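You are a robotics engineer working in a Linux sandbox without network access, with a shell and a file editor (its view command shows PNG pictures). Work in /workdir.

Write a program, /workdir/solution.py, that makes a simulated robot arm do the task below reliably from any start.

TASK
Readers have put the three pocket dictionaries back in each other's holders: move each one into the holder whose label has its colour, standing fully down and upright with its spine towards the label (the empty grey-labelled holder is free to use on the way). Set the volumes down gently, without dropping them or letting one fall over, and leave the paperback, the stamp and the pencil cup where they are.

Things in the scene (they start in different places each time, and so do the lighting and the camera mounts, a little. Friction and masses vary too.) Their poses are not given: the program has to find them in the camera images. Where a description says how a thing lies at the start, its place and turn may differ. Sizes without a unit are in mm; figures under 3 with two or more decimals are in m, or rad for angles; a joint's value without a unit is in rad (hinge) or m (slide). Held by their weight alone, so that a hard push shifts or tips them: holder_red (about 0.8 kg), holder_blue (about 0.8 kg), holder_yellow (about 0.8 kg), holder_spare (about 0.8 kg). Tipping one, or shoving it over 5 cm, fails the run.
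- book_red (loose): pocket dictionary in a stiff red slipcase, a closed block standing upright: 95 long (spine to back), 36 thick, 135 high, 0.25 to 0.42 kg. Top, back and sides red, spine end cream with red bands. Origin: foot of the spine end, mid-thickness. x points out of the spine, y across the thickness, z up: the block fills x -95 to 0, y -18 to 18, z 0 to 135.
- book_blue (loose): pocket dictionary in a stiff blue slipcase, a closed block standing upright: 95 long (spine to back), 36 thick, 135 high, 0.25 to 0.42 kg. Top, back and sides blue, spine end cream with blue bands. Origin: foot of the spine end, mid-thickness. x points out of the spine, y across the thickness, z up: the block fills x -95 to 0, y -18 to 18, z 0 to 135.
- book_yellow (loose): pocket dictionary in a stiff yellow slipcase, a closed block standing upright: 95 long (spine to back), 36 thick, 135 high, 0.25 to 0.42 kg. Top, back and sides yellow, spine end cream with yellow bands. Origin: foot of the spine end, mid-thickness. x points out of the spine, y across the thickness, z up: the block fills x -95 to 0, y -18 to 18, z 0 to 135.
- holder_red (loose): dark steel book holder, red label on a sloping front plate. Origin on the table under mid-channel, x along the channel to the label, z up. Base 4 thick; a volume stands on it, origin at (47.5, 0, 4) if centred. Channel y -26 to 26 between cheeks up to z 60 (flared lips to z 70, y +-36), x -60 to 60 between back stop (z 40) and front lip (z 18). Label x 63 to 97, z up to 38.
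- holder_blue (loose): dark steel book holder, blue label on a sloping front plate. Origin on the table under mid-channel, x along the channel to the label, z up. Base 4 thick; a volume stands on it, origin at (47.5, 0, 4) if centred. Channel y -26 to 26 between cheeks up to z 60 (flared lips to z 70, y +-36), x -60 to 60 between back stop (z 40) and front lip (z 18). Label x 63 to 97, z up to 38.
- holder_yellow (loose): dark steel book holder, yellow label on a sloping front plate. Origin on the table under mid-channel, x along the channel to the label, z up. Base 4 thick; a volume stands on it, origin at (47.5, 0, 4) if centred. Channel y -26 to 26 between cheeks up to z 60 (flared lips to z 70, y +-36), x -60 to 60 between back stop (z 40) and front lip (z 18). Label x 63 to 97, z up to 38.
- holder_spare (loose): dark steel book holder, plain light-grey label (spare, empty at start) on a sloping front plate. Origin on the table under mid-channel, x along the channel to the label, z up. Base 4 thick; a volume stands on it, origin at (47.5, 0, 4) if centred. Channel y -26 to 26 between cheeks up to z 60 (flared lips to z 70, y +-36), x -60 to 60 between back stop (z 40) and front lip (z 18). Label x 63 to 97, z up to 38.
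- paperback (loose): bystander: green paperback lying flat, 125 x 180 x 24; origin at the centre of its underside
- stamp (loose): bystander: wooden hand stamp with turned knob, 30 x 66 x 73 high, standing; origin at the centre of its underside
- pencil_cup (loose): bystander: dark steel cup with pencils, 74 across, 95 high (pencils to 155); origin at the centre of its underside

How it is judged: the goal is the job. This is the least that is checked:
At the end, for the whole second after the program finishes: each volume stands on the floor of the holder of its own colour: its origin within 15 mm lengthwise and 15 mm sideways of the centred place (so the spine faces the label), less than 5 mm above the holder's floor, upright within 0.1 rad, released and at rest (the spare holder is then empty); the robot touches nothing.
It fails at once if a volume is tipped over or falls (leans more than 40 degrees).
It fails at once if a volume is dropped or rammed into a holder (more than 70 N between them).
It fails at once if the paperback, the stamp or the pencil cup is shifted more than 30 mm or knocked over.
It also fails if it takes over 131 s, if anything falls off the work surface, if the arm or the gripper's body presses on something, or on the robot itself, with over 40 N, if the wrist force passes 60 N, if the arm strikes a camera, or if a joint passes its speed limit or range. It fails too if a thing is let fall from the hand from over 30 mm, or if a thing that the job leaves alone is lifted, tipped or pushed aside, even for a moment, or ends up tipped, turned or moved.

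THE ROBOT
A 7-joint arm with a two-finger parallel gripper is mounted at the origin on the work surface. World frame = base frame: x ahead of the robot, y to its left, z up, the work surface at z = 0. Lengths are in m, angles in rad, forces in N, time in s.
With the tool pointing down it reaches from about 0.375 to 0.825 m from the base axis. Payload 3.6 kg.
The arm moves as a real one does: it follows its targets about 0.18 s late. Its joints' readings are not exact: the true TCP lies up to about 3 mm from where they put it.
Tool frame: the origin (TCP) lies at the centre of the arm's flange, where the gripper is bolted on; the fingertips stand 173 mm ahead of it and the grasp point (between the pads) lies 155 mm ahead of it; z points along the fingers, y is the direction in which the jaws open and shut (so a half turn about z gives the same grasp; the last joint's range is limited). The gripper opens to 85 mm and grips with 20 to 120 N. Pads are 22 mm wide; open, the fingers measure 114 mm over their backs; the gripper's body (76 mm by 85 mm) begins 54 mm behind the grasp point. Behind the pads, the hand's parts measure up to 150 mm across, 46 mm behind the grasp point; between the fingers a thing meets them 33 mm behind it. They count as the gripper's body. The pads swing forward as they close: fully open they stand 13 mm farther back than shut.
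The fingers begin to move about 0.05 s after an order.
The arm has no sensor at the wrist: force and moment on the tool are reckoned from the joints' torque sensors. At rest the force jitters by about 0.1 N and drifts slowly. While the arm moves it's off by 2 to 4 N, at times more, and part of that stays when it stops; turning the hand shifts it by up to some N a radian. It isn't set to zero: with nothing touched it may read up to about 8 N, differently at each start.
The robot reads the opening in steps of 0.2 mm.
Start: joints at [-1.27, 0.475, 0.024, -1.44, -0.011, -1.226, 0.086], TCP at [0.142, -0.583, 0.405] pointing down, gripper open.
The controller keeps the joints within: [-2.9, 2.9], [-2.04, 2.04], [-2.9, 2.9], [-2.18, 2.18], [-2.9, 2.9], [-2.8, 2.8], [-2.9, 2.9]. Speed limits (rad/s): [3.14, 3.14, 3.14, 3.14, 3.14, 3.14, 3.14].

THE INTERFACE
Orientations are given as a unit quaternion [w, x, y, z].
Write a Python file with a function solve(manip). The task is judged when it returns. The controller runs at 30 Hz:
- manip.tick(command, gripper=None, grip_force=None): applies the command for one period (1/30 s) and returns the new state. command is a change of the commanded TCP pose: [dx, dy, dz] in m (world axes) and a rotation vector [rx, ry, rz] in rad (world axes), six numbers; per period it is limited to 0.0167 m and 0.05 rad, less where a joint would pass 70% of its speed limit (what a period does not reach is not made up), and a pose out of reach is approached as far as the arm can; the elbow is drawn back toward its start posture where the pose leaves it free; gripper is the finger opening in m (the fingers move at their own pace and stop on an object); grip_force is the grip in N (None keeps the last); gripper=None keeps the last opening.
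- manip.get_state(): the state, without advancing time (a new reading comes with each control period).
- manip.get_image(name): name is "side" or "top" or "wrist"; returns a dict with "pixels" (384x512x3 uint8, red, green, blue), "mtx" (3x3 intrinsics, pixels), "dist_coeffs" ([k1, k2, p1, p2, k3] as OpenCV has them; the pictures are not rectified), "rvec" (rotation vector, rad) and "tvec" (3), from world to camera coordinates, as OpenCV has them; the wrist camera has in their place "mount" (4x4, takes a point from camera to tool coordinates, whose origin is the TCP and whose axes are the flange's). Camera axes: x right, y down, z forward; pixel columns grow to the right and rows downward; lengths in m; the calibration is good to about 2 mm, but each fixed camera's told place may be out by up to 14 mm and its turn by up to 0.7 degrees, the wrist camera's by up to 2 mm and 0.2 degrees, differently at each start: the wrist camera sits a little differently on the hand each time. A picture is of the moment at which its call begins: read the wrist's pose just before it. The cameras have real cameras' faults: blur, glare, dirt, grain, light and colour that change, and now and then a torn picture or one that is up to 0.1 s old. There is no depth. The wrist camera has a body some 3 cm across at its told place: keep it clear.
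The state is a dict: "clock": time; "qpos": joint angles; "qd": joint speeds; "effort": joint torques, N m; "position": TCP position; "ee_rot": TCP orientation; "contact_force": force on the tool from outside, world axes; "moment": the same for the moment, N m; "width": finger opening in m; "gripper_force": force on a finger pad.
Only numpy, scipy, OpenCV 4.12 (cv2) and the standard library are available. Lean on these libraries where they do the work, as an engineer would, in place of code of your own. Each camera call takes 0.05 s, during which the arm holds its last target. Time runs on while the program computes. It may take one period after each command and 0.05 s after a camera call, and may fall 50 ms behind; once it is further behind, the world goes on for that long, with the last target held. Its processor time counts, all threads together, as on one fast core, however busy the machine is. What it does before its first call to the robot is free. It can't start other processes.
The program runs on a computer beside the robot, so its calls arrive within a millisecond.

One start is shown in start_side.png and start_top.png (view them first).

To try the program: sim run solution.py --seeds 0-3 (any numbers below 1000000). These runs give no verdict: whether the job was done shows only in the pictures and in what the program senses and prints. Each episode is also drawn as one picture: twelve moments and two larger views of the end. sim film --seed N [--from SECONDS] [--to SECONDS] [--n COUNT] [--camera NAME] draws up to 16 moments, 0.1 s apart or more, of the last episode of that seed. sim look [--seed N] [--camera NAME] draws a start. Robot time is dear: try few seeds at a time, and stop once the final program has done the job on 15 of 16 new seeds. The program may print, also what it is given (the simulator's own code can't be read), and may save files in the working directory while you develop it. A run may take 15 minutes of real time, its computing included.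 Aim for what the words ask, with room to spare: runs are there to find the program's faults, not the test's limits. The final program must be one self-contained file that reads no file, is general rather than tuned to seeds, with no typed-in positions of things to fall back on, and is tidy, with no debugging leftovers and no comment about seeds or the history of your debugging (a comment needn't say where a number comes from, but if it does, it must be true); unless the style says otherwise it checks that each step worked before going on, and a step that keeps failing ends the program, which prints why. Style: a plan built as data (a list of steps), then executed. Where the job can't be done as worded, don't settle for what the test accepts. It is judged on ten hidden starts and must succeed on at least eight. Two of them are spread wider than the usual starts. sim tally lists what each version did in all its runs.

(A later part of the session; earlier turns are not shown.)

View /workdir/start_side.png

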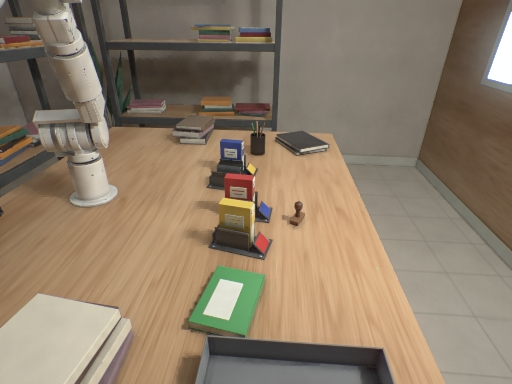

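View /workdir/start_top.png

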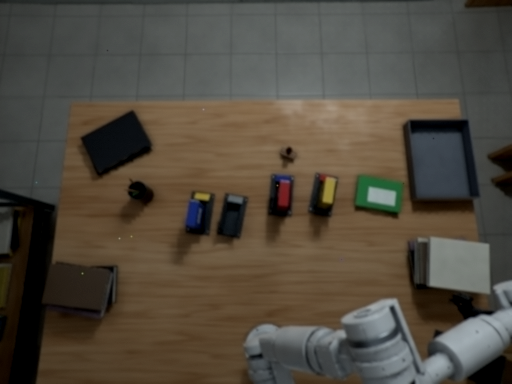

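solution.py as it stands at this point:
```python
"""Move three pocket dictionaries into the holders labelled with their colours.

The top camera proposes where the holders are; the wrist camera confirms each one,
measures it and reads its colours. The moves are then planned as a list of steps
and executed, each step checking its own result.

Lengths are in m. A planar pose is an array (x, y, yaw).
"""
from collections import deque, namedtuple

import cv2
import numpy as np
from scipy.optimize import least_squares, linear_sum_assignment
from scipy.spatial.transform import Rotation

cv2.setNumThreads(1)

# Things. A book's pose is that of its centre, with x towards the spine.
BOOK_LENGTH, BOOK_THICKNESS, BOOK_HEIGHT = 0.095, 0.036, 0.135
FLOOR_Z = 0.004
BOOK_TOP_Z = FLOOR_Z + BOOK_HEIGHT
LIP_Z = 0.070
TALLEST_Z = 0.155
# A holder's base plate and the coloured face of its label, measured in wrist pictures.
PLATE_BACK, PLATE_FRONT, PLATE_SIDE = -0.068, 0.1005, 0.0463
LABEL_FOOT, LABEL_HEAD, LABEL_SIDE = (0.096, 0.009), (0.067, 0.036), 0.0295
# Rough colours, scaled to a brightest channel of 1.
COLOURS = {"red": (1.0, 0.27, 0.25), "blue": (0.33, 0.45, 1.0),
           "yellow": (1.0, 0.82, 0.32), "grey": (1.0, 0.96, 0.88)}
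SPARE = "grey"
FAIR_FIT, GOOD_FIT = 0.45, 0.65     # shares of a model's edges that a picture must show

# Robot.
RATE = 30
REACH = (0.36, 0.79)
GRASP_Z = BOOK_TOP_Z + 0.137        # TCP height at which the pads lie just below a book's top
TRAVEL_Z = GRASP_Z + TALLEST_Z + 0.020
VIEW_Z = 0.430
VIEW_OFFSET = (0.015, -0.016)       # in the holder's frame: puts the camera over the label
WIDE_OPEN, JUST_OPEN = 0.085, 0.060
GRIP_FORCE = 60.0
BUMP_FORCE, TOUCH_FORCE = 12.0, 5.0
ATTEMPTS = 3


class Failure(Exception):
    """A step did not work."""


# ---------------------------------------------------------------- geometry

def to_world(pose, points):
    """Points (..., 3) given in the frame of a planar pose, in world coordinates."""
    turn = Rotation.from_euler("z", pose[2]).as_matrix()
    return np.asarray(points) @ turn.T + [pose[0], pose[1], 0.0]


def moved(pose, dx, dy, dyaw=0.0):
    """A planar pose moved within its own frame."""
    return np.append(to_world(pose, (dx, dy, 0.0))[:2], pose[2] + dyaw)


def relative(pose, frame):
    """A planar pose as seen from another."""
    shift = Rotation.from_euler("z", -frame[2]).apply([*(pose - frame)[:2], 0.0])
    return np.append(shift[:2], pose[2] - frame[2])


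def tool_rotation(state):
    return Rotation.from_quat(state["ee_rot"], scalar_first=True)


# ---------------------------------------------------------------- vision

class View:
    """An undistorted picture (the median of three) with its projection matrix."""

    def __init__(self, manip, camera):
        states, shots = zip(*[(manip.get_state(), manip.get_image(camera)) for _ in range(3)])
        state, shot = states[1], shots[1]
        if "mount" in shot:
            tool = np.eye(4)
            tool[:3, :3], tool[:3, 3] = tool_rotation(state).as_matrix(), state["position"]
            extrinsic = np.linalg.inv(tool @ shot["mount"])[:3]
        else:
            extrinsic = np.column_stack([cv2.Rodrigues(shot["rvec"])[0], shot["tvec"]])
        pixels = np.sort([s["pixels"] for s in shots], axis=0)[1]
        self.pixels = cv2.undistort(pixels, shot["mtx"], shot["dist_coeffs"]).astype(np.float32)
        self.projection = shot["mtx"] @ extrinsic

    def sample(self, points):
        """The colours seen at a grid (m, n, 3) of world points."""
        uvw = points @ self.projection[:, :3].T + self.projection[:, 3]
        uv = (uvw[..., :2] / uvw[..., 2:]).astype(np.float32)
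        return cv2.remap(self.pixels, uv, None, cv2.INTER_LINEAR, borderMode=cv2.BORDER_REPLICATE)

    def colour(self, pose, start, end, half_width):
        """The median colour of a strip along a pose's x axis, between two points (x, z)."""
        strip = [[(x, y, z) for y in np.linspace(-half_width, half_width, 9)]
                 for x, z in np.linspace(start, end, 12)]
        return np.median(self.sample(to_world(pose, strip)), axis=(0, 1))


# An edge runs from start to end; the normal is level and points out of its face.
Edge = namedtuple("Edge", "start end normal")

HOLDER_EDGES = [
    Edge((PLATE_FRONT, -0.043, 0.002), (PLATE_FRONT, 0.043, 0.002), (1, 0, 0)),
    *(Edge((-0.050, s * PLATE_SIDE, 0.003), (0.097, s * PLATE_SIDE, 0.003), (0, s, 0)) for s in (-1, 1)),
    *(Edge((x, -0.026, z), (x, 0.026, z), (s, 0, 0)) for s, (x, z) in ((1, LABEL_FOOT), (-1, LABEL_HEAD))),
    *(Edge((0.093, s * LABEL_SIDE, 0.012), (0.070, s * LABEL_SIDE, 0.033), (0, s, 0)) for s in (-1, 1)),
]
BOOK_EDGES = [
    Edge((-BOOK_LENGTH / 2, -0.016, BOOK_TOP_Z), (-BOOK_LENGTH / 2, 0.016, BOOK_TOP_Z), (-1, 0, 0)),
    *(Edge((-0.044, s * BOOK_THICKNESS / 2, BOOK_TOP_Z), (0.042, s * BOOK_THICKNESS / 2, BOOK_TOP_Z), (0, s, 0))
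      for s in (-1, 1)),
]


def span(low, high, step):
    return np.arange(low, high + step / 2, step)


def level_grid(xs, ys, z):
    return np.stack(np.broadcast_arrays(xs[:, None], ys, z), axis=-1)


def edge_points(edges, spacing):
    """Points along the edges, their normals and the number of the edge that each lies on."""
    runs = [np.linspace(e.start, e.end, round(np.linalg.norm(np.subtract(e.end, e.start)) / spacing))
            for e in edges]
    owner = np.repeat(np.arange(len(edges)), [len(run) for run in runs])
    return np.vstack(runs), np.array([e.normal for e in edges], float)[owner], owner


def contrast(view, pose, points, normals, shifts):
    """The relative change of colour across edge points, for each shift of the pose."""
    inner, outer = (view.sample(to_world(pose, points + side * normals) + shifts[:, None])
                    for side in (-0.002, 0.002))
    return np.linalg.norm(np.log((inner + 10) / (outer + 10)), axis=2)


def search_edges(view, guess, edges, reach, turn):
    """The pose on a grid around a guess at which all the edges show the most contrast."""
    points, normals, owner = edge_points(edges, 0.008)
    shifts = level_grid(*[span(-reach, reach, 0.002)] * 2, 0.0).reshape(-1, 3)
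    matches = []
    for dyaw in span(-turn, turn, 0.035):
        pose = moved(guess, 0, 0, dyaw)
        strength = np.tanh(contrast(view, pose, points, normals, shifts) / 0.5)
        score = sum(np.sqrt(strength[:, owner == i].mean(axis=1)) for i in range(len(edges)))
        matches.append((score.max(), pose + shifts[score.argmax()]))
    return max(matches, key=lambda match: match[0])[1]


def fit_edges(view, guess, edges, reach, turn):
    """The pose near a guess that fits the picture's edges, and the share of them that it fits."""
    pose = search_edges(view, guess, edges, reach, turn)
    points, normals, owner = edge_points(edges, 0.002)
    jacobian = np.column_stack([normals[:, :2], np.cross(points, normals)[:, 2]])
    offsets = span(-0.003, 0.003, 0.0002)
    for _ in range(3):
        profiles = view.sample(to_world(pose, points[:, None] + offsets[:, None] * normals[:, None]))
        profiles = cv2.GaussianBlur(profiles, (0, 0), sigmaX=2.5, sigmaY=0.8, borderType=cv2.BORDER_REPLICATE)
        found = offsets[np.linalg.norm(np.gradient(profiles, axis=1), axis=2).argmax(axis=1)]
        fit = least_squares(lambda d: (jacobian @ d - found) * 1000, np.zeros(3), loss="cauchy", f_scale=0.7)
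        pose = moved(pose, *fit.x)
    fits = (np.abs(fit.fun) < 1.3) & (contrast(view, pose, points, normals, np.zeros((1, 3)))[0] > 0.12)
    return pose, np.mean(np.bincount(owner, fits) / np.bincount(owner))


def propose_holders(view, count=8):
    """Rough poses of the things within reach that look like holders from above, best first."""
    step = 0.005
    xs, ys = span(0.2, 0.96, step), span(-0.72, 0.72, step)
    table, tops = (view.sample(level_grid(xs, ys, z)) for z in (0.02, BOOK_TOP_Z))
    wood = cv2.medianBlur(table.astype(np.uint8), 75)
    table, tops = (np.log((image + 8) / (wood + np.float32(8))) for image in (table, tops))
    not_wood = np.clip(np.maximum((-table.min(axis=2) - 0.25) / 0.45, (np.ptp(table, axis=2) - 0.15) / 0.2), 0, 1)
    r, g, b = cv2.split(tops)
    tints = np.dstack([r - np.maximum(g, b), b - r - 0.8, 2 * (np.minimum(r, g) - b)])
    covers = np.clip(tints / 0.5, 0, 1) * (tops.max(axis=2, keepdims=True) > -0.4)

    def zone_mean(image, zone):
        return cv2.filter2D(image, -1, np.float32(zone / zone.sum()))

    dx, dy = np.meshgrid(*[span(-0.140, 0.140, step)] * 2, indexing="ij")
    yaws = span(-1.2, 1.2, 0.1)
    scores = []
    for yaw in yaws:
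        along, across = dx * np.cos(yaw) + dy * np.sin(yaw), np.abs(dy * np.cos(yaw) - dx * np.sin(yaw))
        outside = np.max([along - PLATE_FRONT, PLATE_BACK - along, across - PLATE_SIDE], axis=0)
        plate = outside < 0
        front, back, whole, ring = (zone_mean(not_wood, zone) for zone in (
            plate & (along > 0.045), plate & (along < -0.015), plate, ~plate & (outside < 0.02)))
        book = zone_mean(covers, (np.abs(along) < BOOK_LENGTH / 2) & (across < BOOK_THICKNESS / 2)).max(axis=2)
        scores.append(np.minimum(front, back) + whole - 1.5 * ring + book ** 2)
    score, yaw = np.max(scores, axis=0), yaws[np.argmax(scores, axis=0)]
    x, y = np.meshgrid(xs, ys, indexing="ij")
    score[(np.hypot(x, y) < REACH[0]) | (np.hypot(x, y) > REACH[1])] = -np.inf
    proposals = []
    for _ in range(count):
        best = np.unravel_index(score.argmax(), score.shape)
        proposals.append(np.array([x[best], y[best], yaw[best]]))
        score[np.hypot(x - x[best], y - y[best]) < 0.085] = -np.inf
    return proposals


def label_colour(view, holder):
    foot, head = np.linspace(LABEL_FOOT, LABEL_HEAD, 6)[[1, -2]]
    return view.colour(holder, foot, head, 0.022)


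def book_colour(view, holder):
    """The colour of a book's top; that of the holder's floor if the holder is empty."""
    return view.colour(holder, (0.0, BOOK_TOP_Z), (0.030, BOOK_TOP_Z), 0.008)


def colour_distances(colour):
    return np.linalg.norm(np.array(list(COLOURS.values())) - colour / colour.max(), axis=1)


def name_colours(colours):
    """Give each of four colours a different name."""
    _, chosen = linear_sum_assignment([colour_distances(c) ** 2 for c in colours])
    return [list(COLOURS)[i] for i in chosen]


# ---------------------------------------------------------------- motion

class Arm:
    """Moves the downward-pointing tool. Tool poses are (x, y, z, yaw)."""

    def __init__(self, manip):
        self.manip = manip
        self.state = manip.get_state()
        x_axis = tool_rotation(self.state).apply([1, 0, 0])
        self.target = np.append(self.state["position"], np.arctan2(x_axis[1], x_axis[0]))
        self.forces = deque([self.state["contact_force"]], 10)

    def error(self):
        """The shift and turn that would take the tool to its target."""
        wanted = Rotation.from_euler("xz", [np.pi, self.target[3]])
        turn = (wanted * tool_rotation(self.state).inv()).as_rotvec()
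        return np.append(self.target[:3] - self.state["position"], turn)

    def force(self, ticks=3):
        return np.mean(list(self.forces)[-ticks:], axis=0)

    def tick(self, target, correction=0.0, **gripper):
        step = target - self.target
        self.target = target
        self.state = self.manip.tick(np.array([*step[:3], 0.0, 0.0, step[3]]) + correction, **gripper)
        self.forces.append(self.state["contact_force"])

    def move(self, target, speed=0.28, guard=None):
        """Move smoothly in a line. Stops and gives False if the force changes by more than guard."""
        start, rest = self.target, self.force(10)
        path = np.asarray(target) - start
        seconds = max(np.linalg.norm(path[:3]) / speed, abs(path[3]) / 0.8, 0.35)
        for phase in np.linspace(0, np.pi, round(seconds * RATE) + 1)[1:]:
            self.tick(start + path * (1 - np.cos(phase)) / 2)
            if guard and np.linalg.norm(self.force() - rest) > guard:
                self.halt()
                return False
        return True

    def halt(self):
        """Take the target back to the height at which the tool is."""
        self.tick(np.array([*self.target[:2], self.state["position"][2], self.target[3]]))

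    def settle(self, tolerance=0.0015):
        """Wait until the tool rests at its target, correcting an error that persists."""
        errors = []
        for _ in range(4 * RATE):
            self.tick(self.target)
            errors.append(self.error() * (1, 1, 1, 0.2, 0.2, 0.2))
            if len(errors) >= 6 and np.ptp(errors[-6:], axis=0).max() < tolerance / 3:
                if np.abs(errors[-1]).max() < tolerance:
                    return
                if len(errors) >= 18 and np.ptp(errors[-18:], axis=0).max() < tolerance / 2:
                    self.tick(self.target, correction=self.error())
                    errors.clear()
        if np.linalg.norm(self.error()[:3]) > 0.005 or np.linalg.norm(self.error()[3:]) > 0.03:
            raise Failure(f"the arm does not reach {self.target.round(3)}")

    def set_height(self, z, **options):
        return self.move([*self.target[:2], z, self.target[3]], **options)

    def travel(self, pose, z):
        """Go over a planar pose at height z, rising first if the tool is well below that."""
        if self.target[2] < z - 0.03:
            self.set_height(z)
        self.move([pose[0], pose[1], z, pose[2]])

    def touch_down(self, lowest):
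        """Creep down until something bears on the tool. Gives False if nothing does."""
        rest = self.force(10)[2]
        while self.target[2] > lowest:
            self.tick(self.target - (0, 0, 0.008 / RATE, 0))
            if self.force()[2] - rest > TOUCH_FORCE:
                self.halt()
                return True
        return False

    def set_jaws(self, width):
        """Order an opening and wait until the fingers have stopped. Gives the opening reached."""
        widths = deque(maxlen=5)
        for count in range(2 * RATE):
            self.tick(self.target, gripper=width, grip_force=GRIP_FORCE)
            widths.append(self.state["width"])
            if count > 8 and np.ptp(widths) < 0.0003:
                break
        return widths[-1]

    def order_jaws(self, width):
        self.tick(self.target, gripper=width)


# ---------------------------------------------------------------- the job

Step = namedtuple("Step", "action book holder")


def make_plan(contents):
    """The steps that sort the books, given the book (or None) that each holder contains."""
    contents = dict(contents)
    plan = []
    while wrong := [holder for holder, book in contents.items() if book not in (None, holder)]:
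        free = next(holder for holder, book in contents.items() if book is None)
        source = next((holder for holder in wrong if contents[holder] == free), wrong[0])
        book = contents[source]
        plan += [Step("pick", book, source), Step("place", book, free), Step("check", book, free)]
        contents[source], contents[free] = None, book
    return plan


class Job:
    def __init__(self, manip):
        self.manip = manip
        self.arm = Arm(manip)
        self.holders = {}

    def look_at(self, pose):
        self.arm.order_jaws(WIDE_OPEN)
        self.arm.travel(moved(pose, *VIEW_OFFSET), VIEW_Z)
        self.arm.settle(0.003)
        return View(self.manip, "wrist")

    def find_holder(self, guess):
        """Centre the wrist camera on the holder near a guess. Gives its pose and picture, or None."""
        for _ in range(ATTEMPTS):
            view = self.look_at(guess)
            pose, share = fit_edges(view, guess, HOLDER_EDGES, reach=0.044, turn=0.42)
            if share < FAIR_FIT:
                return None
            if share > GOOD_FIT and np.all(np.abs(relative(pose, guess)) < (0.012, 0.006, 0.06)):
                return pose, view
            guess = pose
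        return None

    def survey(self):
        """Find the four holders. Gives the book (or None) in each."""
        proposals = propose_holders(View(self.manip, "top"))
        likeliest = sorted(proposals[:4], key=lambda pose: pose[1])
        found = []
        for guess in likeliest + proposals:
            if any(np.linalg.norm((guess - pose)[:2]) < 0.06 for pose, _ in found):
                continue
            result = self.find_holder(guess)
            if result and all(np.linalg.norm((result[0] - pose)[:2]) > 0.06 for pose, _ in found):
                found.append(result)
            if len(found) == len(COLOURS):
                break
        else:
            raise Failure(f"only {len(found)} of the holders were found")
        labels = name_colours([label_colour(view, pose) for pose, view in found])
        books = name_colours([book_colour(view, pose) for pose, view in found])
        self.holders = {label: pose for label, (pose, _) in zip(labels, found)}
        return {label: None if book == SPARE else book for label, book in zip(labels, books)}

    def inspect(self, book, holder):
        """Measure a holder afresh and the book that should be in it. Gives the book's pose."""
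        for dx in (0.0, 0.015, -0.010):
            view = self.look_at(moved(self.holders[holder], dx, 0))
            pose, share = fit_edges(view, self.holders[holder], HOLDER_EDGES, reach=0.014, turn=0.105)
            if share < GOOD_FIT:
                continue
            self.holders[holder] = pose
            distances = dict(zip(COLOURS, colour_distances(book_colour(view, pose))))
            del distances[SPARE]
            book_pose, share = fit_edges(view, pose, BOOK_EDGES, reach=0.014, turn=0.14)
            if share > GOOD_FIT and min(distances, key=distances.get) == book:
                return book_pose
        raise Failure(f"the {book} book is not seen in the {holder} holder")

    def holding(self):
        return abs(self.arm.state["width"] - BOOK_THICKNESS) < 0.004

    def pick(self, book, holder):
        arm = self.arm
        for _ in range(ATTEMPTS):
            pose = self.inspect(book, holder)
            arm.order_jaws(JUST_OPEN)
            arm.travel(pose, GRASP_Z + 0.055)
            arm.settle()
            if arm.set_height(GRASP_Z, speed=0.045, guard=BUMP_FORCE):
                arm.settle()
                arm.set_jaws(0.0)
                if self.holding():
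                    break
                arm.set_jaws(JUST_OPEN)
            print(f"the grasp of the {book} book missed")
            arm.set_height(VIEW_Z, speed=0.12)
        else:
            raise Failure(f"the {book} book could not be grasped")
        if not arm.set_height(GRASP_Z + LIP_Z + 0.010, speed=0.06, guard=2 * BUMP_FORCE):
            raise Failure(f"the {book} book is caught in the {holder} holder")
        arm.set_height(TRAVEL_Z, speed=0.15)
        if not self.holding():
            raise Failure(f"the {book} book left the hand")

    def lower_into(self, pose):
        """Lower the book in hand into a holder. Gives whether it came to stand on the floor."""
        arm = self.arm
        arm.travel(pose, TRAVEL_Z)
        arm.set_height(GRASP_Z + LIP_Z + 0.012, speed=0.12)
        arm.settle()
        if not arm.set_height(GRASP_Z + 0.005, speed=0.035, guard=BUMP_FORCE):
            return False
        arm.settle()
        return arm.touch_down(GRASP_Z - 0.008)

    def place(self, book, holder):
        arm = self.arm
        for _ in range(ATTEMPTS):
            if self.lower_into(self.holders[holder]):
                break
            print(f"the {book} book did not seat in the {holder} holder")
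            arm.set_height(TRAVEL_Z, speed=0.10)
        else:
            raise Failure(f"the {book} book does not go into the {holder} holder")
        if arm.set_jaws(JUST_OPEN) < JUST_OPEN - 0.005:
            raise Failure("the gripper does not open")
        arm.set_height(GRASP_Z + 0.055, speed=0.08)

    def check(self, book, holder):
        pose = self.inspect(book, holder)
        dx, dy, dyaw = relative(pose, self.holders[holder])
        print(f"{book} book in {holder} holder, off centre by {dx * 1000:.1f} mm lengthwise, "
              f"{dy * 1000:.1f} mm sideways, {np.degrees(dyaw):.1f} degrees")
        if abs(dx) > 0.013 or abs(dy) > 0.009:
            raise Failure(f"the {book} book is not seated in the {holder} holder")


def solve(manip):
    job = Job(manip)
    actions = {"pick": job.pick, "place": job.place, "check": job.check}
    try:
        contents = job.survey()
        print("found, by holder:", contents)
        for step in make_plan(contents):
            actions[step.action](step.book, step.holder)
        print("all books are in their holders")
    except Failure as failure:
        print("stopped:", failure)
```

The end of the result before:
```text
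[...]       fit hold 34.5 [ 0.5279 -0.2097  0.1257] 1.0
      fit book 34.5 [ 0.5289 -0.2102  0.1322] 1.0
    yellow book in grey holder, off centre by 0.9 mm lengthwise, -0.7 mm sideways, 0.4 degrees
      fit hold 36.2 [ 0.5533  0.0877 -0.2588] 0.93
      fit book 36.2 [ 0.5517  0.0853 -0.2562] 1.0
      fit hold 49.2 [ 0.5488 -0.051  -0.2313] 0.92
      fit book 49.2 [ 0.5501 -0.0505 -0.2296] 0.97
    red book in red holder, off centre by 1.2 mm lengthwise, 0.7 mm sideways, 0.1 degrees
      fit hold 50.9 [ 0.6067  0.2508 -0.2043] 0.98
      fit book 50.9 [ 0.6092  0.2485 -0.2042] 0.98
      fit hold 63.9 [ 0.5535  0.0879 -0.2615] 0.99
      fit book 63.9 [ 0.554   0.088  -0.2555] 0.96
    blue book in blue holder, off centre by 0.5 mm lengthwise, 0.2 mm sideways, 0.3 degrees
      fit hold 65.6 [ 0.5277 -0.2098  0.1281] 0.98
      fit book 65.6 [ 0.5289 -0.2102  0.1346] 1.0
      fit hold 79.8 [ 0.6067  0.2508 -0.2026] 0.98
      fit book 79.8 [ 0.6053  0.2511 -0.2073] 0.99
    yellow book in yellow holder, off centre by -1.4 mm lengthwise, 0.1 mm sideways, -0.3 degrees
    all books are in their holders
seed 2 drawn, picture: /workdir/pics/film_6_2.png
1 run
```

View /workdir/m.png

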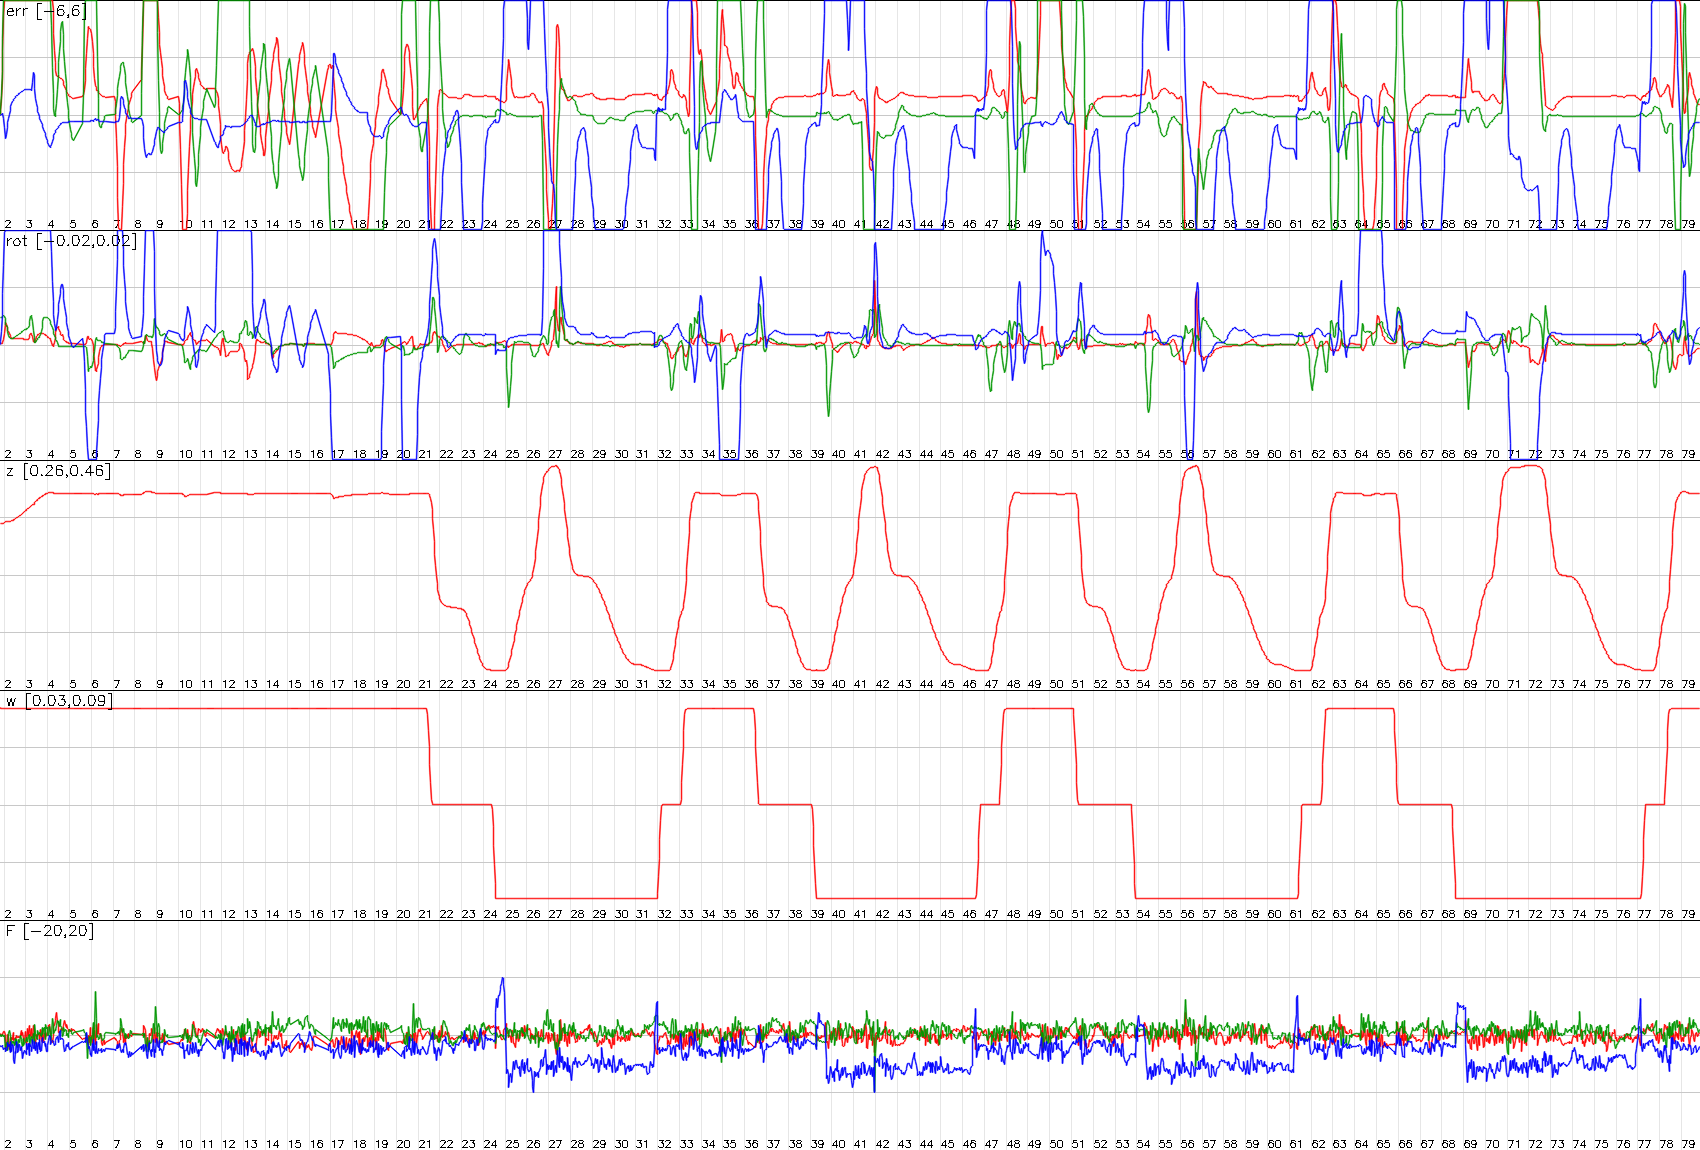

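```bash
cd /workdir; python3 - <<'E'
s=open('solution.py').read()
s=s.replace('''    def move(self, target, speed=0.28, guard=None):
        """Move smoothly in a line. Stops and gives False if the force changes by more than guard."""
        start, rest = self.target, self.force(10)
''','''    def move(self, target, speed=0.28, blocked=None):
        """Move smoothly in a line. Stops and gives False as soon as blocked(force) holds."""
        start = self.target
''').replace('if guard and np.linalg.norm(self.force() - rest) > guard:','if blocked and blocked(self.force()):')
s=s.replace('''    def travel(self''','''    def descend(self, z, speed):
        """Go straight down. Gives False if the tool bumps into something on the way."""
        rest = self.force(10)
        return self.set_height(z, speed=speed, blocked=lambda force: np.linalg.norm(force - rest) > BUMP_FORCE)

    def travel(self''')
s=s.replace('arm.set_height(GRASP_Z, speed=0.045, guard=BUMP_FORCE):\n                arm.settle()\n','arm.descend(GRASP_Z, speed=0.045):\n                arm.settle()\n                unladen = arm.force(10)[2]\n')
s=s.replace('arm.set_height(GRASP_Z + 0.005, speed=0.035, guard=BUMP_FORCE)','arm.descend(GRASP_Z + 0.005, speed=0.030)')
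s=s.replace('speed=0.06, guard=2 * BUMP_FORCE):','speed=0.06,\n                              blocked=lambda force: unladen - force[2] > BUMP_FORCE):')
s=s.replace('''    def inspect(self''','''    def remeasure(self, holder, view):
        """Update a holder's pose from a wrist picture. Gives False if it is not made out there."""
        pose, share = fit_edges(view, self.holders[holder], HOLDER_EDGES, reach=0.024, turn=0.14)
        if share > GOOD_FIT:
            self.holders[holder] = pose
        return share > GOOD_FIT

    def inspect(self''')
s=s.replace('''            pose, share = fit_edges(view, self.holders[holder], HOLDER_EDGES, reach=0.014, turn=0.105)
            if share < GOOD_FIT:
                continue
            self.holders[holder] = pose
''','''            if not self.remeasure(holder, view):
                continue
            pose = self.holders[holder]
''')
s=s.replace('''            arm.set_height(TRAVEL_Z, speed=0.10)
''','''            arm.set_height(TRAVEL_Z, speed=0.10)
            arm.settle()
            if not self.holding():
                raise Failure(f"the {book} book left the hand")
            self.remeasure(holder, View(self.manip, "wrist"))
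''')
open('solution.py','w').write(s)
E
cat solution.py rec.txt > dev.py; for s in 11 24 12; do sim run dev.py --seeds $s; done
```

View /workdir/pics/film_6_2.png

```text
seed 11: ran (82.36 s, 4.62 s of it while the program computed)
  peaks (forces smoothed over 0.04 s; joint_speed as a share of its limit): {'wrist_N': 14.09, 'joint_speed': 0.5}
  printed:
      fit hold 5.7 [ 0.6048 -0.276  -0.2142] 0.92
      fit hold 7.1 [ 0.6057 -0.2762 -0.2141] 0.94
      fit hold 8.9 [ 0.3905 -0.1528  0.012 ] 0.93
      fit hold 10.2 [ 0.3905 -0.1529  0.0116] 0.93
      fit hold 11.8 [ 0.4926 -0.0147 -0.2774] 0.9
      fit hold 13.7 [ 0.5788  0.2231 -0.0443] 0.92
      fit hold 15.2 [ 0.5788  0.2233 -0.0445] 0.86
    found, by holder: {'blue': 'red', 'yellow': 'blue', 'red': 'yellow', 'grey': None}
      fit hold 17.8 [ 0.6053 -0.2761 -0.2142] 0.92
      fit book 17.8 [ 0.609  -0.2758 -0.2389] 0.99
      fit hold 33.4 [ 0.5788  0.2234 -0.0453] 0.94
      fit book 33.4 [ 0.5787  0.2235 -0.0456] 0.98
    red book in grey holder, off centre by -0.2 mm lengthwise, 0.1 mm sideways, -0.0 degrees
      fit hold 35.5 [ 0.3905 -0.1529  0.0117] 0.94
      fit book 35.5 [ 0.3904 -0.1537 -0.0096] 0.99
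      fit hold 49.8 [ 0.6056 -0.2762 -0.2127] 0.92
      fit book 49.8 [ 0.6048 -0.2764 -0.2114] 0.98
    blue book in blue holder, off centre by -0.7 mm lengthwise, -0.3 mm sideways, 0.1 degrees
      fit hold 51.4 [ 0.4928 -0.0148 -0.2778] 0.9
      fit book 51.4 [ 0.4956 -0.0185 -0.2895] 1.0
      fit hold 64.9 [ 0.3902 -0.1529  0.0121] 0.93
      fit book 64.9 [ 0.3921 -0.1522  0.0013] 0.99
    yellow book in yellow holder, off centre by 1.9 mm lengthwise, 0.7 mm sideways, -0.6 degrees
      fit hold 67.0 [ 0.5793  0.2232 -0.0446] 0.97
      fit book 67.0 [ 0.5786  0.2234 -0.0452] 0.98
      fit hold 80.7 [ 0.4927 -0.0147 -0.2787] 0.89
      fit book 80.7 [ 0.4937 -0.0147 -0.2769] 0.98
    red book in red holder, off centre by 0.9 mm lengthwise, 0.3 mm sideways, 0.1 degrees
    all books are in their holders
seed 11 drawn, picture: /workdir/pics/film_7_11.png
1 run
seed 24: ran (87.45 s, 3.57 s of it while the program computed)
  peaks (forces smoothed over 0.04 s; joint_speed as a share of its limit): {'wrist_N': 10.36, 'joint_speed': 0.55}
  printed:
      fit hold 2.8 [ 0.4241 -0.3641 -0.242 ] 0.98
      fit hold 4.7 [ 0.4243 -0.3644 -0.2411] 0.99
      fit hold 7.1 [ 0.6281 -0.0368 -0.0481] 1.0
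      fit hold 8.9 [ 0.6281 -0.0369 -0.0468] 0.98
      fit hold 10.7 [0.5316 0.1825 0.5055] 0.98
      fit hold 12.7 [0.532  0.1825 0.5068] 0.99
      fit hold 14.5 [0.5006 0.3534 0.0137] 0.95
      fit hold 16.2 [0.5004 0.3533 0.015 ] 0.94
    found, by holder: {'blue': 'red', 'yellow': 'blue', 'grey': None, 'red': 'yellow'}
      fit hold 19.9 [ 0.4248 -0.3647 -0.2411] 0.98
      fit book 19.9 [ 0.4217 -0.3644 -0.2194] 0.95
      fit hold 35.6 [0.5322 0.1826 0.5056] 0.99
      fit book 35.6 [0.5307 0.184  0.5108] 1.0
    red book in grey holder, off centre by -0.6 mm lengthwise, 1.9 mm sideways, 0.3 degrees
      fit hold 37.1 [ 0.6287 -0.0368 -0.0465] 0.99
      fit book 37.1 [ 0.6247 -0.0342 -0.0742] 1.0
      fit hold 52.1 [ 0.4246 -0.3645 -0.2421] 1.0
      fit book 52.1 [ 0.4254 -0.3639 -0.2407] 0.96
    blue book in blue holder, off centre by 0.7 mm lengthwise, 0.8 mm sideways, 0.1 degrees
      fit hold 55.3 [0.5002 0.353  0.0159] 0.94
      fit book 55.3 [5.003e-01 3.568e-01 1.000e-04] 1.0
      fit hold 70.3 [ 0.6285 -0.0368 -0.0473] 0.99
      fit book 70.3 [ 0.6309 -0.0347 -0.0555] 1.0
    yellow book in yellow holder, off centre by 2.3 mm lengthwise, 2.2 mm sideways, -0.5 degrees
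      fit hold 71.7 [0.5319 0.1825 0.5069] 0.99
      fit book 71.7 [0.5305 0.1838 0.5104] 0.99
      fit hold 85.8 [0.5006 0.3534 0.0149] 0.95
      fit book 85.8 [0.5001 0.3535 0.0201] 0.95
    red book in red holder, off centre by -0.4 mm lengthwise, 0.1 mm sideways, 0.3 degrees
    all books are in their holders
seed 24 drawn, picture: /workdir/pics/film_8_24.png
1 run
seed 12: ran (78.55 s, 3.15 s of it while the program computed)
  peaks (forces smoothed over 0.04 s; joint_speed as a share of its limit): {'wrist_N': 9.91, 'joint_speed': 0.52}
  printed:
      fit hold 5.0 [ 0.5195 -0.1545 -0.2263] 0.95
      fit hold 7.0 [0.452  0.0054 0.5201] 0.79
      fit hold 8.3 [0.4529 0.0053 0.5254] 0.88
      fit hold 10.1 [ 0.5709  0.168  -0.1874] 0.96
      fit hold 11.7 [0.4763 0.3386 0.0249] 0.94
    found, by holder: {'blue': 'red', 'grey': None, 'red': 'yellow', 'yellow': 'blue'}
      fit hold 14.3 [ 0.52   -0.1545 -0.2276] 0.95
      fit book 14.3 [ 0.5158 -0.159  -0.1948] 1.0
      fit hold 28.8 [0.4531 0.0052 0.5278] 0.97
      fit book 28.8 [0.453  0.0064 0.5255] 1.0
    red book in grey holder, off centre by 0.5 mm lengthwise, 1.2 mm sideways, -0.1 degrees
      fit hold 30.6 [0.4765 0.3388 0.0239] 0.94
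      fit book 30.6 [0.4798 0.3333 0.037 ] 1.0
      fit hold 45.5 [ 0.5198 -0.1546 -0.2275] 0.96
      fit book 45.5 [ 0.5215 -0.1542 -0.2296] 0.98
    blue book in blue holder, off centre by 1.5 mm lengthwise, 0.8 mm sideways, -0.1 degrees
      fit hold 47.2 [ 0.5707  0.1681 -0.188 ] 0.96
      fit book 47.2 [ 0.5683  0.1643 -0.1646] 1.0
      fit hold 60.9 [0.4765 0.3384 0.0274] 0.96
      fit book 60.9 [0.4773 0.3394 0.022 ] 1.0
    yellow book in yellow holder, off centre by 0.8 mm lengthwise, 1.0 mm sideways, -0.3 degrees
      fit hold 63.1 [0.4529 0.0055 0.5242] 0.88
      fit book 63.1 [0.4529 0.0063 0.5238] 1.0
      fit hold 76.9 [ 0.571   0.1682 -0.1908] 0.97
      fit book 76.9 [ 0.5686  0.1682 -0.19  ] 0.98
    red book in red holder, off centre by -2.3 mm lengthwise, -0.5 mm sideways, 0.0 degrees
    all books are in their holders
seed 12 drawn, picture: /workdir/pics/film_9_12.png
1 run
```

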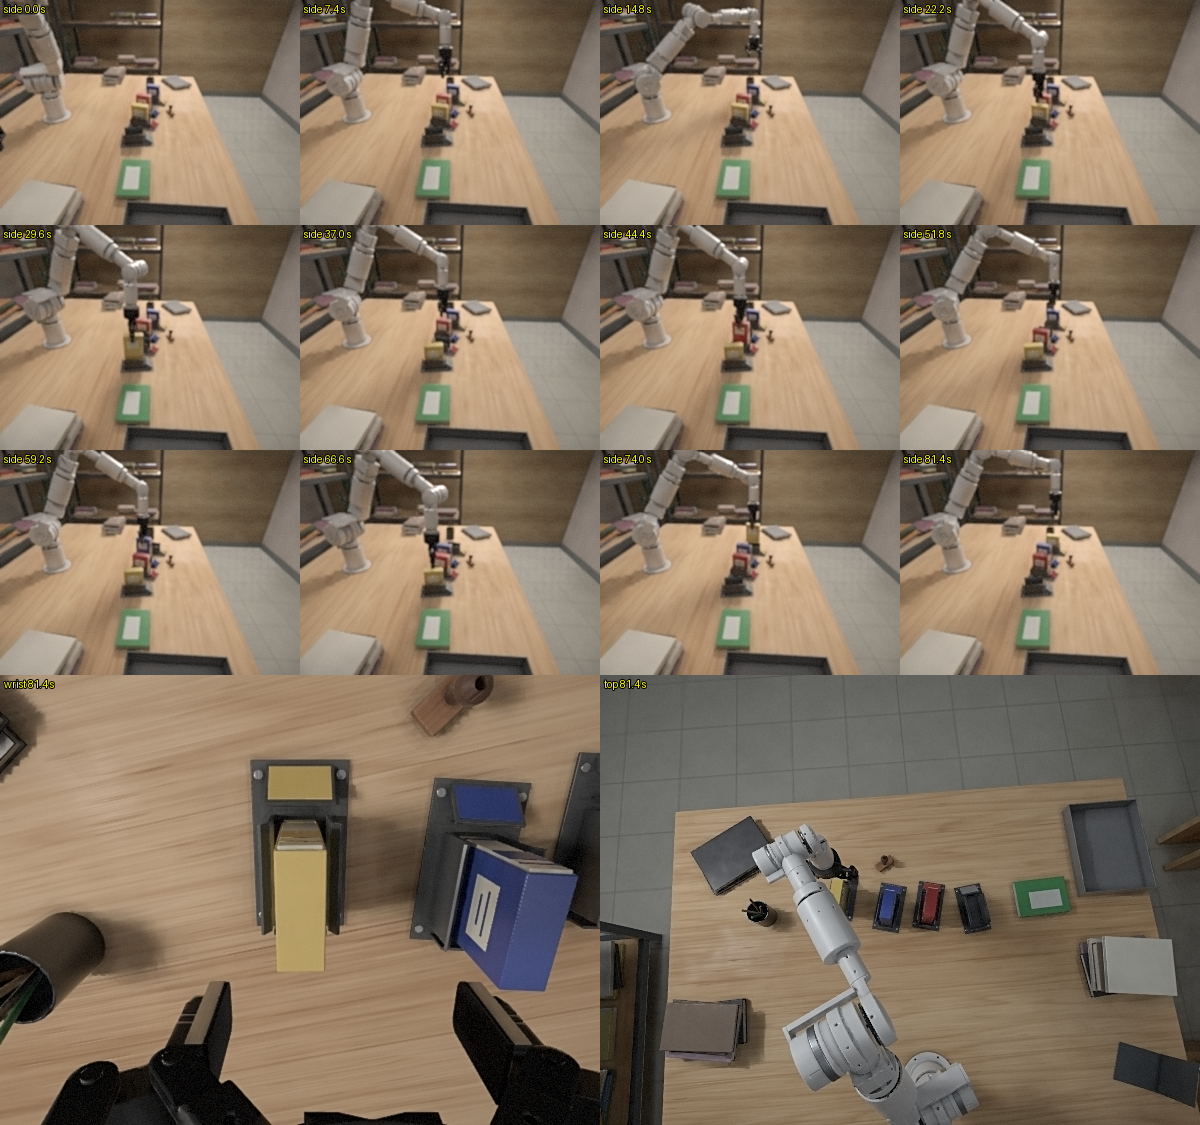

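```bash
cd /workdir; cat > t8.py <<'E'
import solution as S,pickle,glob,cv2,numpy as np
np.set_printoptions(precision=2,suppress=True,linewidth=200)
out=[]
for f in sorted(glob.glob('d/r_*'))[1:]:
    R=pickle.load(open(f,'rb')); print(f)
    n=0
    for i,(px,P,g,isb,(pose,q),k) in enumerate(R['fits']):
        v=S.View.__new__(S.View); v.pixels=px.astype('f'); v.projection=P
        if isb:
            h=R['fits'][i-1][4][0]; n+=1
            c=S.book_colour(v,h)
            sp=v.sample(S.to_world(pose,[[(.0475,y,z) for y in np.linspace(-.01,.01,5)] for z in np.linspace(.04,.139,34)])).mean(1)
            pale=lambda c:c.min(-1)/c.max(-1)
            if n%2: print('  book',c,S.colour_distances(c),'lab',S.label_colour(v,h),S.colour_distances(S.label_colour(v,h)),'spine',round(pale(c),2),np.percentile(pale(sp),[50,80,95]))
            if n in(1,2,3,5): out.append(cv2.resize(px[60:330,155:355,::-1],None,fx=1.4,fy=1.4))
        elif q>.65 and S.colour_distances(S.label_colour(v,pose)).argmin()==3 and n==0: print('  spare',S.colour_distances(S.label_colour(v,pose)),S.book_colour(v,pose),S.colour_distances(S.book_colour(v,pose)))
cv2.imwrite('m.png',np.vstack([np.hstack(out[i:i+4]) for i in range(0,len(out),4)]))
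E
python3 t8.py; sim film --seed 24 --from 55.5 --to 60 --n 8 --camera wrist
```

View /workdir/m.png

View /workdir/pics/film_8_24.png

```text
d/r_1799216603.pkl
  spare [0.93 0.85 0.57 0.01] [55.45 54.59 50.99] [0.98 0.86 0.62 0.05]
  book [220. 179.  83.] [0.56 0.98 0.06 0.52] lab [165.    81.25  79.  ] [0.32 0.85 0.36 0.62] spine 0.38 [0.66 0.79 0.84]
  book [193.17  74.52  66.9 ] [0.15 0.94 0.44 0.78] lab [ 60.46  71.   115.31] [0.95 0.26 0.85 0.6 ] spine 0.35 [0.63 0.72 0.73]
  book [ 63.    74.   119.58] [0.95 0.26 0.85 0.6 ] lab [173. 135.  58.] [0.52 1.   0.04 0.57] spine 0.53 [0.73 0.87 0.92]
  book [201.   161.18  78.  ] [0.55 0.97 0.07 0.52] lab [125. 120. 108.] [0.92 0.85 0.56 0.02] spine 0.39 [0.65 0.75 0.77]
d/r_1799216750.pkl
  spare [0.93 0.87 0.56 0.03] [58.08 59.45 56.01] [1.01 0.85 0.65 0.08]
  spare [0.94 0.87 0.56 0.03] [55.62 57.09 54.5 ] [1.01 0.85 0.66 0.09]
  book [161.1   75.64  68.87] [0.27 0.88 0.37 0.67] lab [18.85 27.3  58.77] [1.03 0.02 1.02 0.85] spine 0.43 [0.59 0.64 0.7 ]
  book [ 72.72  81.98 119.36] [0.94 0.37 0.8  0.49] lab [90.79 73.71 24.52] [0.54 1.05 0.05 0.63] spine 0.61 [0.8  0.89 0.94]
  book [190.58 163.    78.  ] [0.61 0.98 0.1  0.48] lab [97.23 22.34 16.67] [0.09 1.09 0.61 1.02] spine 0.41 [0.54 0.65 0.68]
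  book [153.69  66.07  60.22] [0.21 0.91 0.4  0.72] lab [72.97 71.01 62.  ] [0.92 0.86 0.55 0.03] spine 0.39 [0.59 0.67 0.68]
d/r_1799216843.pkl
  spare [0.85 0.81 0.52 0.09] [115.61 101.75 100.72] [0.87 0.81 0.55 0.08]
  spare [0.85 0.81 0.53 0.09] [82.62 71.22 70.11] [0.84 0.8  0.53 0.1 ]
  book [230.   103.1   98.83] [0.25 0.88 0.39 0.68] lab [ 56.    66.29 135.  ] [0.98 0.09 0.96 0.76] spine 0.43 [0.62 0.72 0.73]
  book [115. 119. 203.] [0.92 0.27 0.84 0.58] lab [240.98 195.    83.71] [0.55 1.   0.03 0.55] spine 0.57 [0.74 0.8  0.83]
  book [249.   234.   127.53] [0.72 0.96 0.23 0.37] lab [235.    74.    69.09] [0.06 0.98 0.51 0.87] spine 0.51 [0.56 0.65 0.69]
  book [245.   106.03 101.59] [0.23 0.89 0.4  0.7 ] lab [213.02 186.   179.  ] [0.84 0.81 0.52 0.1 ] spine 0.41 [0.67 0.73 0.78]
d/r_1799216928.pkl
  spare [0.97 0.86 0.62 0.04] [34.89 34.18 33.29] [1.   0.86 0.65 0.08]
  spare [0.97 0.86 0.62 0.04] [33.55 33.02 31.98] [1.   0.86 0.65 0.08]
  book [136.86  46.38  43.41] [0.1  0.96 0.48 0.84] lab [ 35.69  49.28 101.5 ] [1.01 0.04 1.   0.81] spine 0.32 [0.71 0.81 0.81]
  book [ 51.43  63.9  118.35] [0.98 0.14 0.93 0.71] lab [147.16 120.42  49.09] [0.55 1.01 0.01 0.56] spine 0.43 [0.82 0.9  0.92]
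  book [172.43 142.43  64.26] [0.57 0.99 0.05 0.52] lab [131.88  38.87  34.88] [0.03 1.01 0.53 0.91] spine 0.37 [0.66 0.78 0.8 ]
  book [139.52  50.71  47.71] [0.13 0.94 0.46 0.8 ] lab [80.8  79.19 75.27] [0.98 0.86 0.63 0.06] spine 0.34 [0.64 0.74 0.78]
picture: /workdir/pics/part_0_24.png
```

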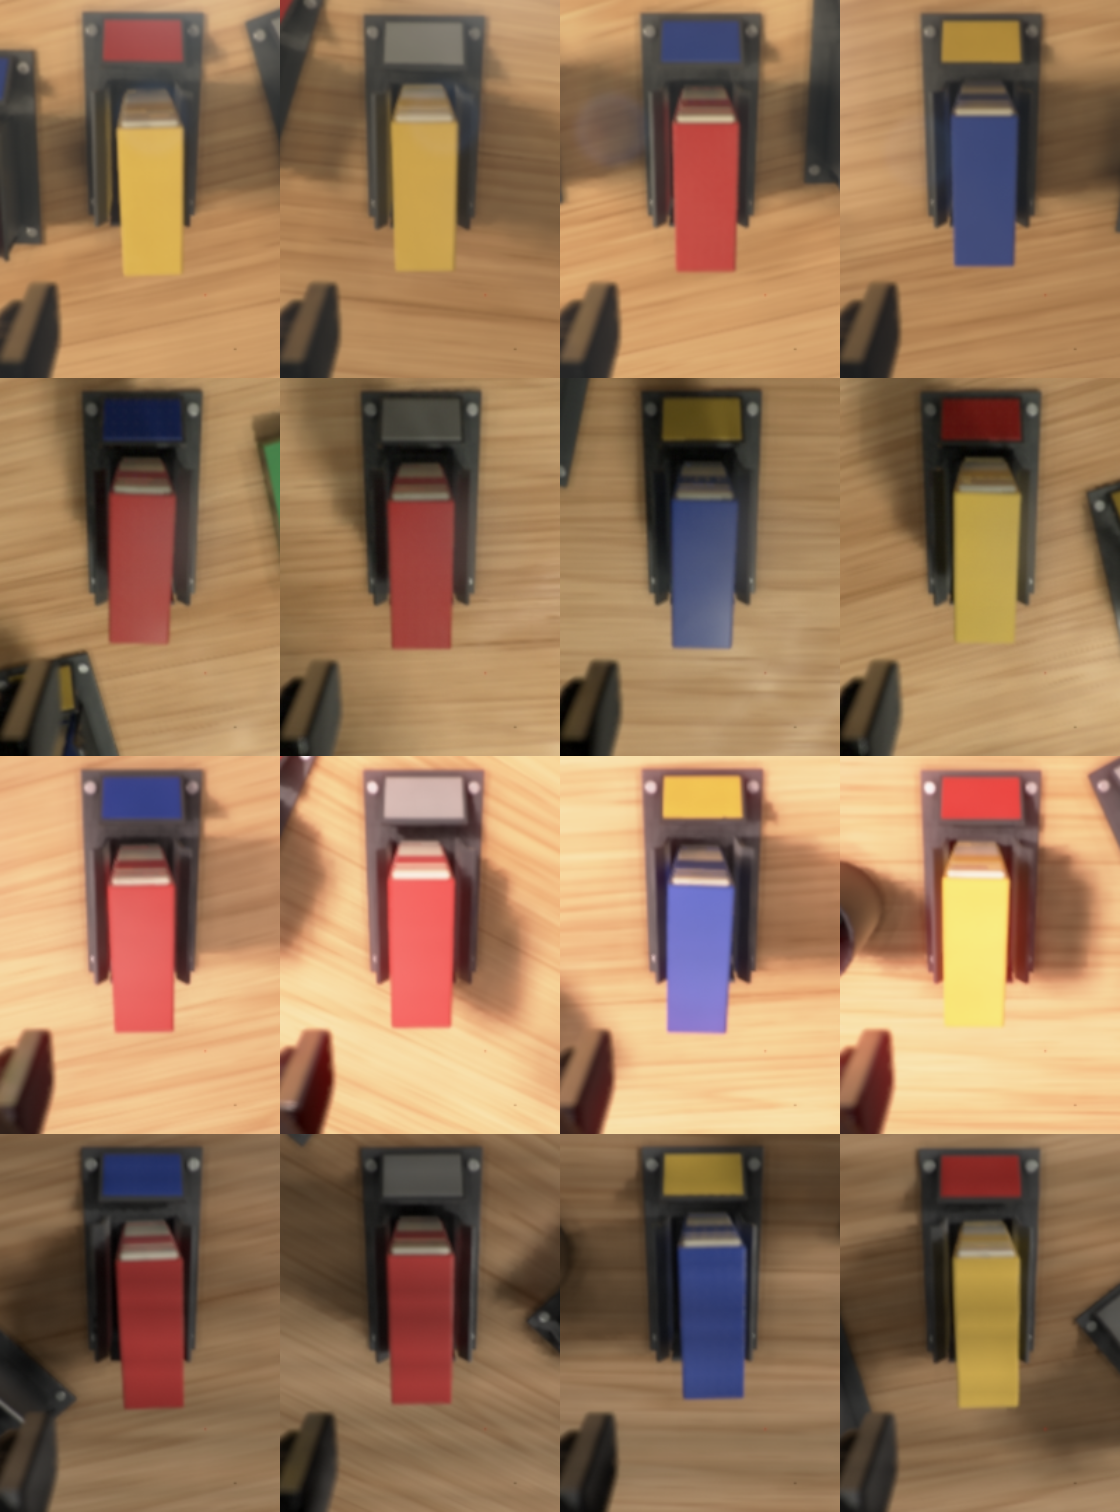

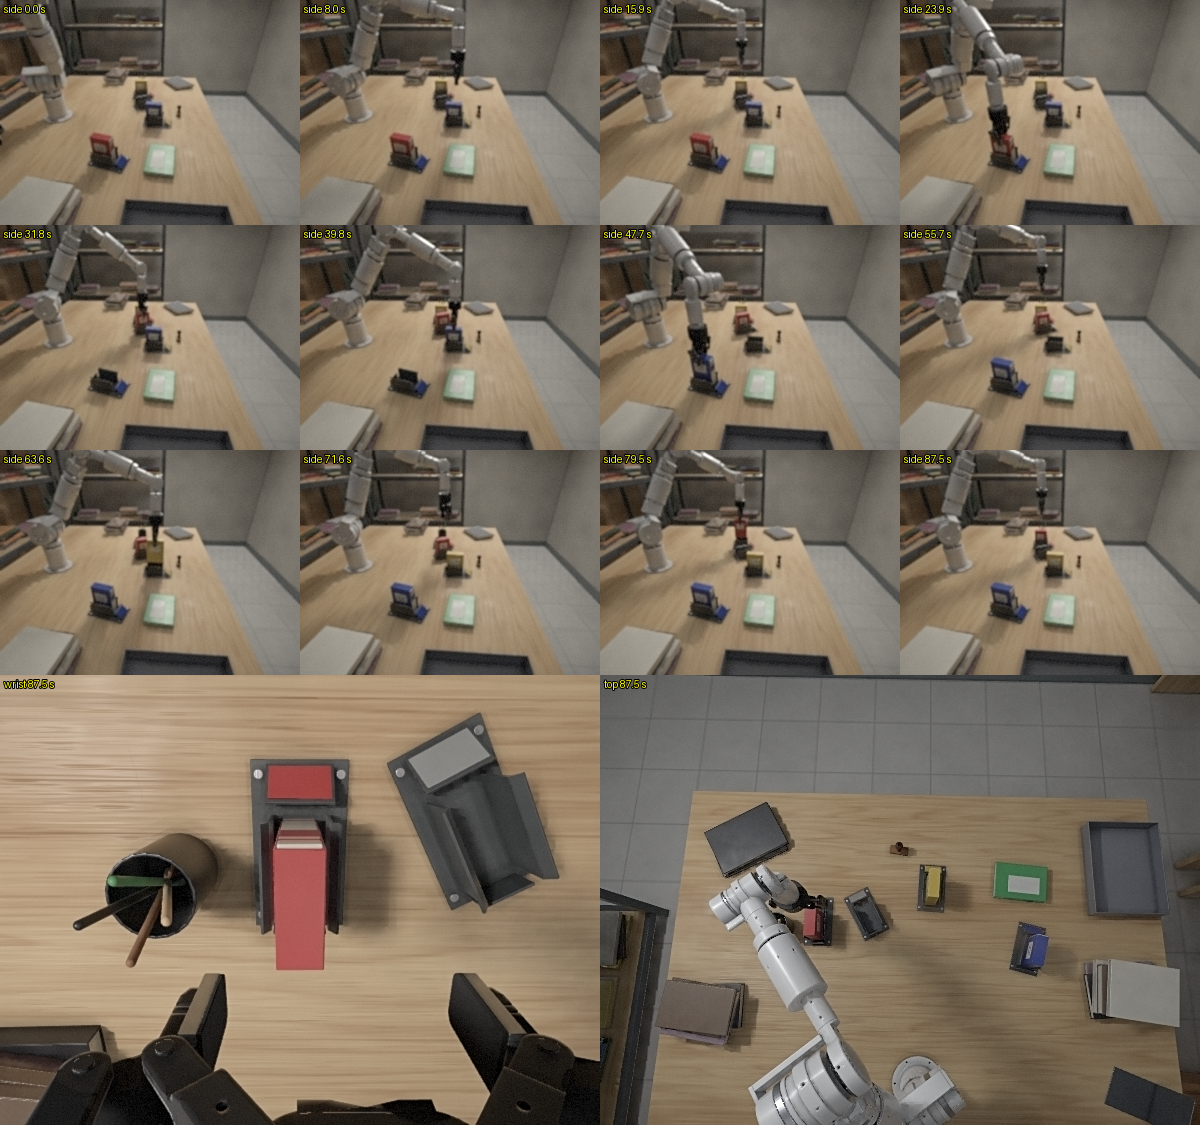

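```bash
cd /workdir; cat > t9.py <<'E'
import solution as S,pickle,glob,cv2,numpy as np
xs=np.arange(.040,.052,.0002)
for f in sorted(glob.glob('d/r_*'))[1:]:
    R=pickle.load(open(f,'rb')); o=[]
    for px,P,g,isb,(pose,q),k in R['fits']:
        if not isb: continue
        v=S.View.__new__(S.View); v.pixels=px.astype('f'); v.projection=P
        p=cv2.GaussianBlur(v.sample(S.to_world(pose,S.level_grid(xs,np.linspace(-.012,.012,9),.139))),(0,0),2.5).mean(1)
        o.append(round(1000*xs[np.linalg.norm(np.gradient(p,axis=0),axis=1).argmax()],1))
    print(*o)
E
python3 t9.py
```

```text
48.0 48.2 44.4 44.4 44.6 44.4 44.6 48.0
44.6 44.4 44.2 45.0 48.2 48.0 44.4 44.2
43.8 44.2 43.8 44.0 48.4 48.0 44.2 43.8
44.4 44.6 45.2 44.8 49.2 48.6 44.4 45.0
```

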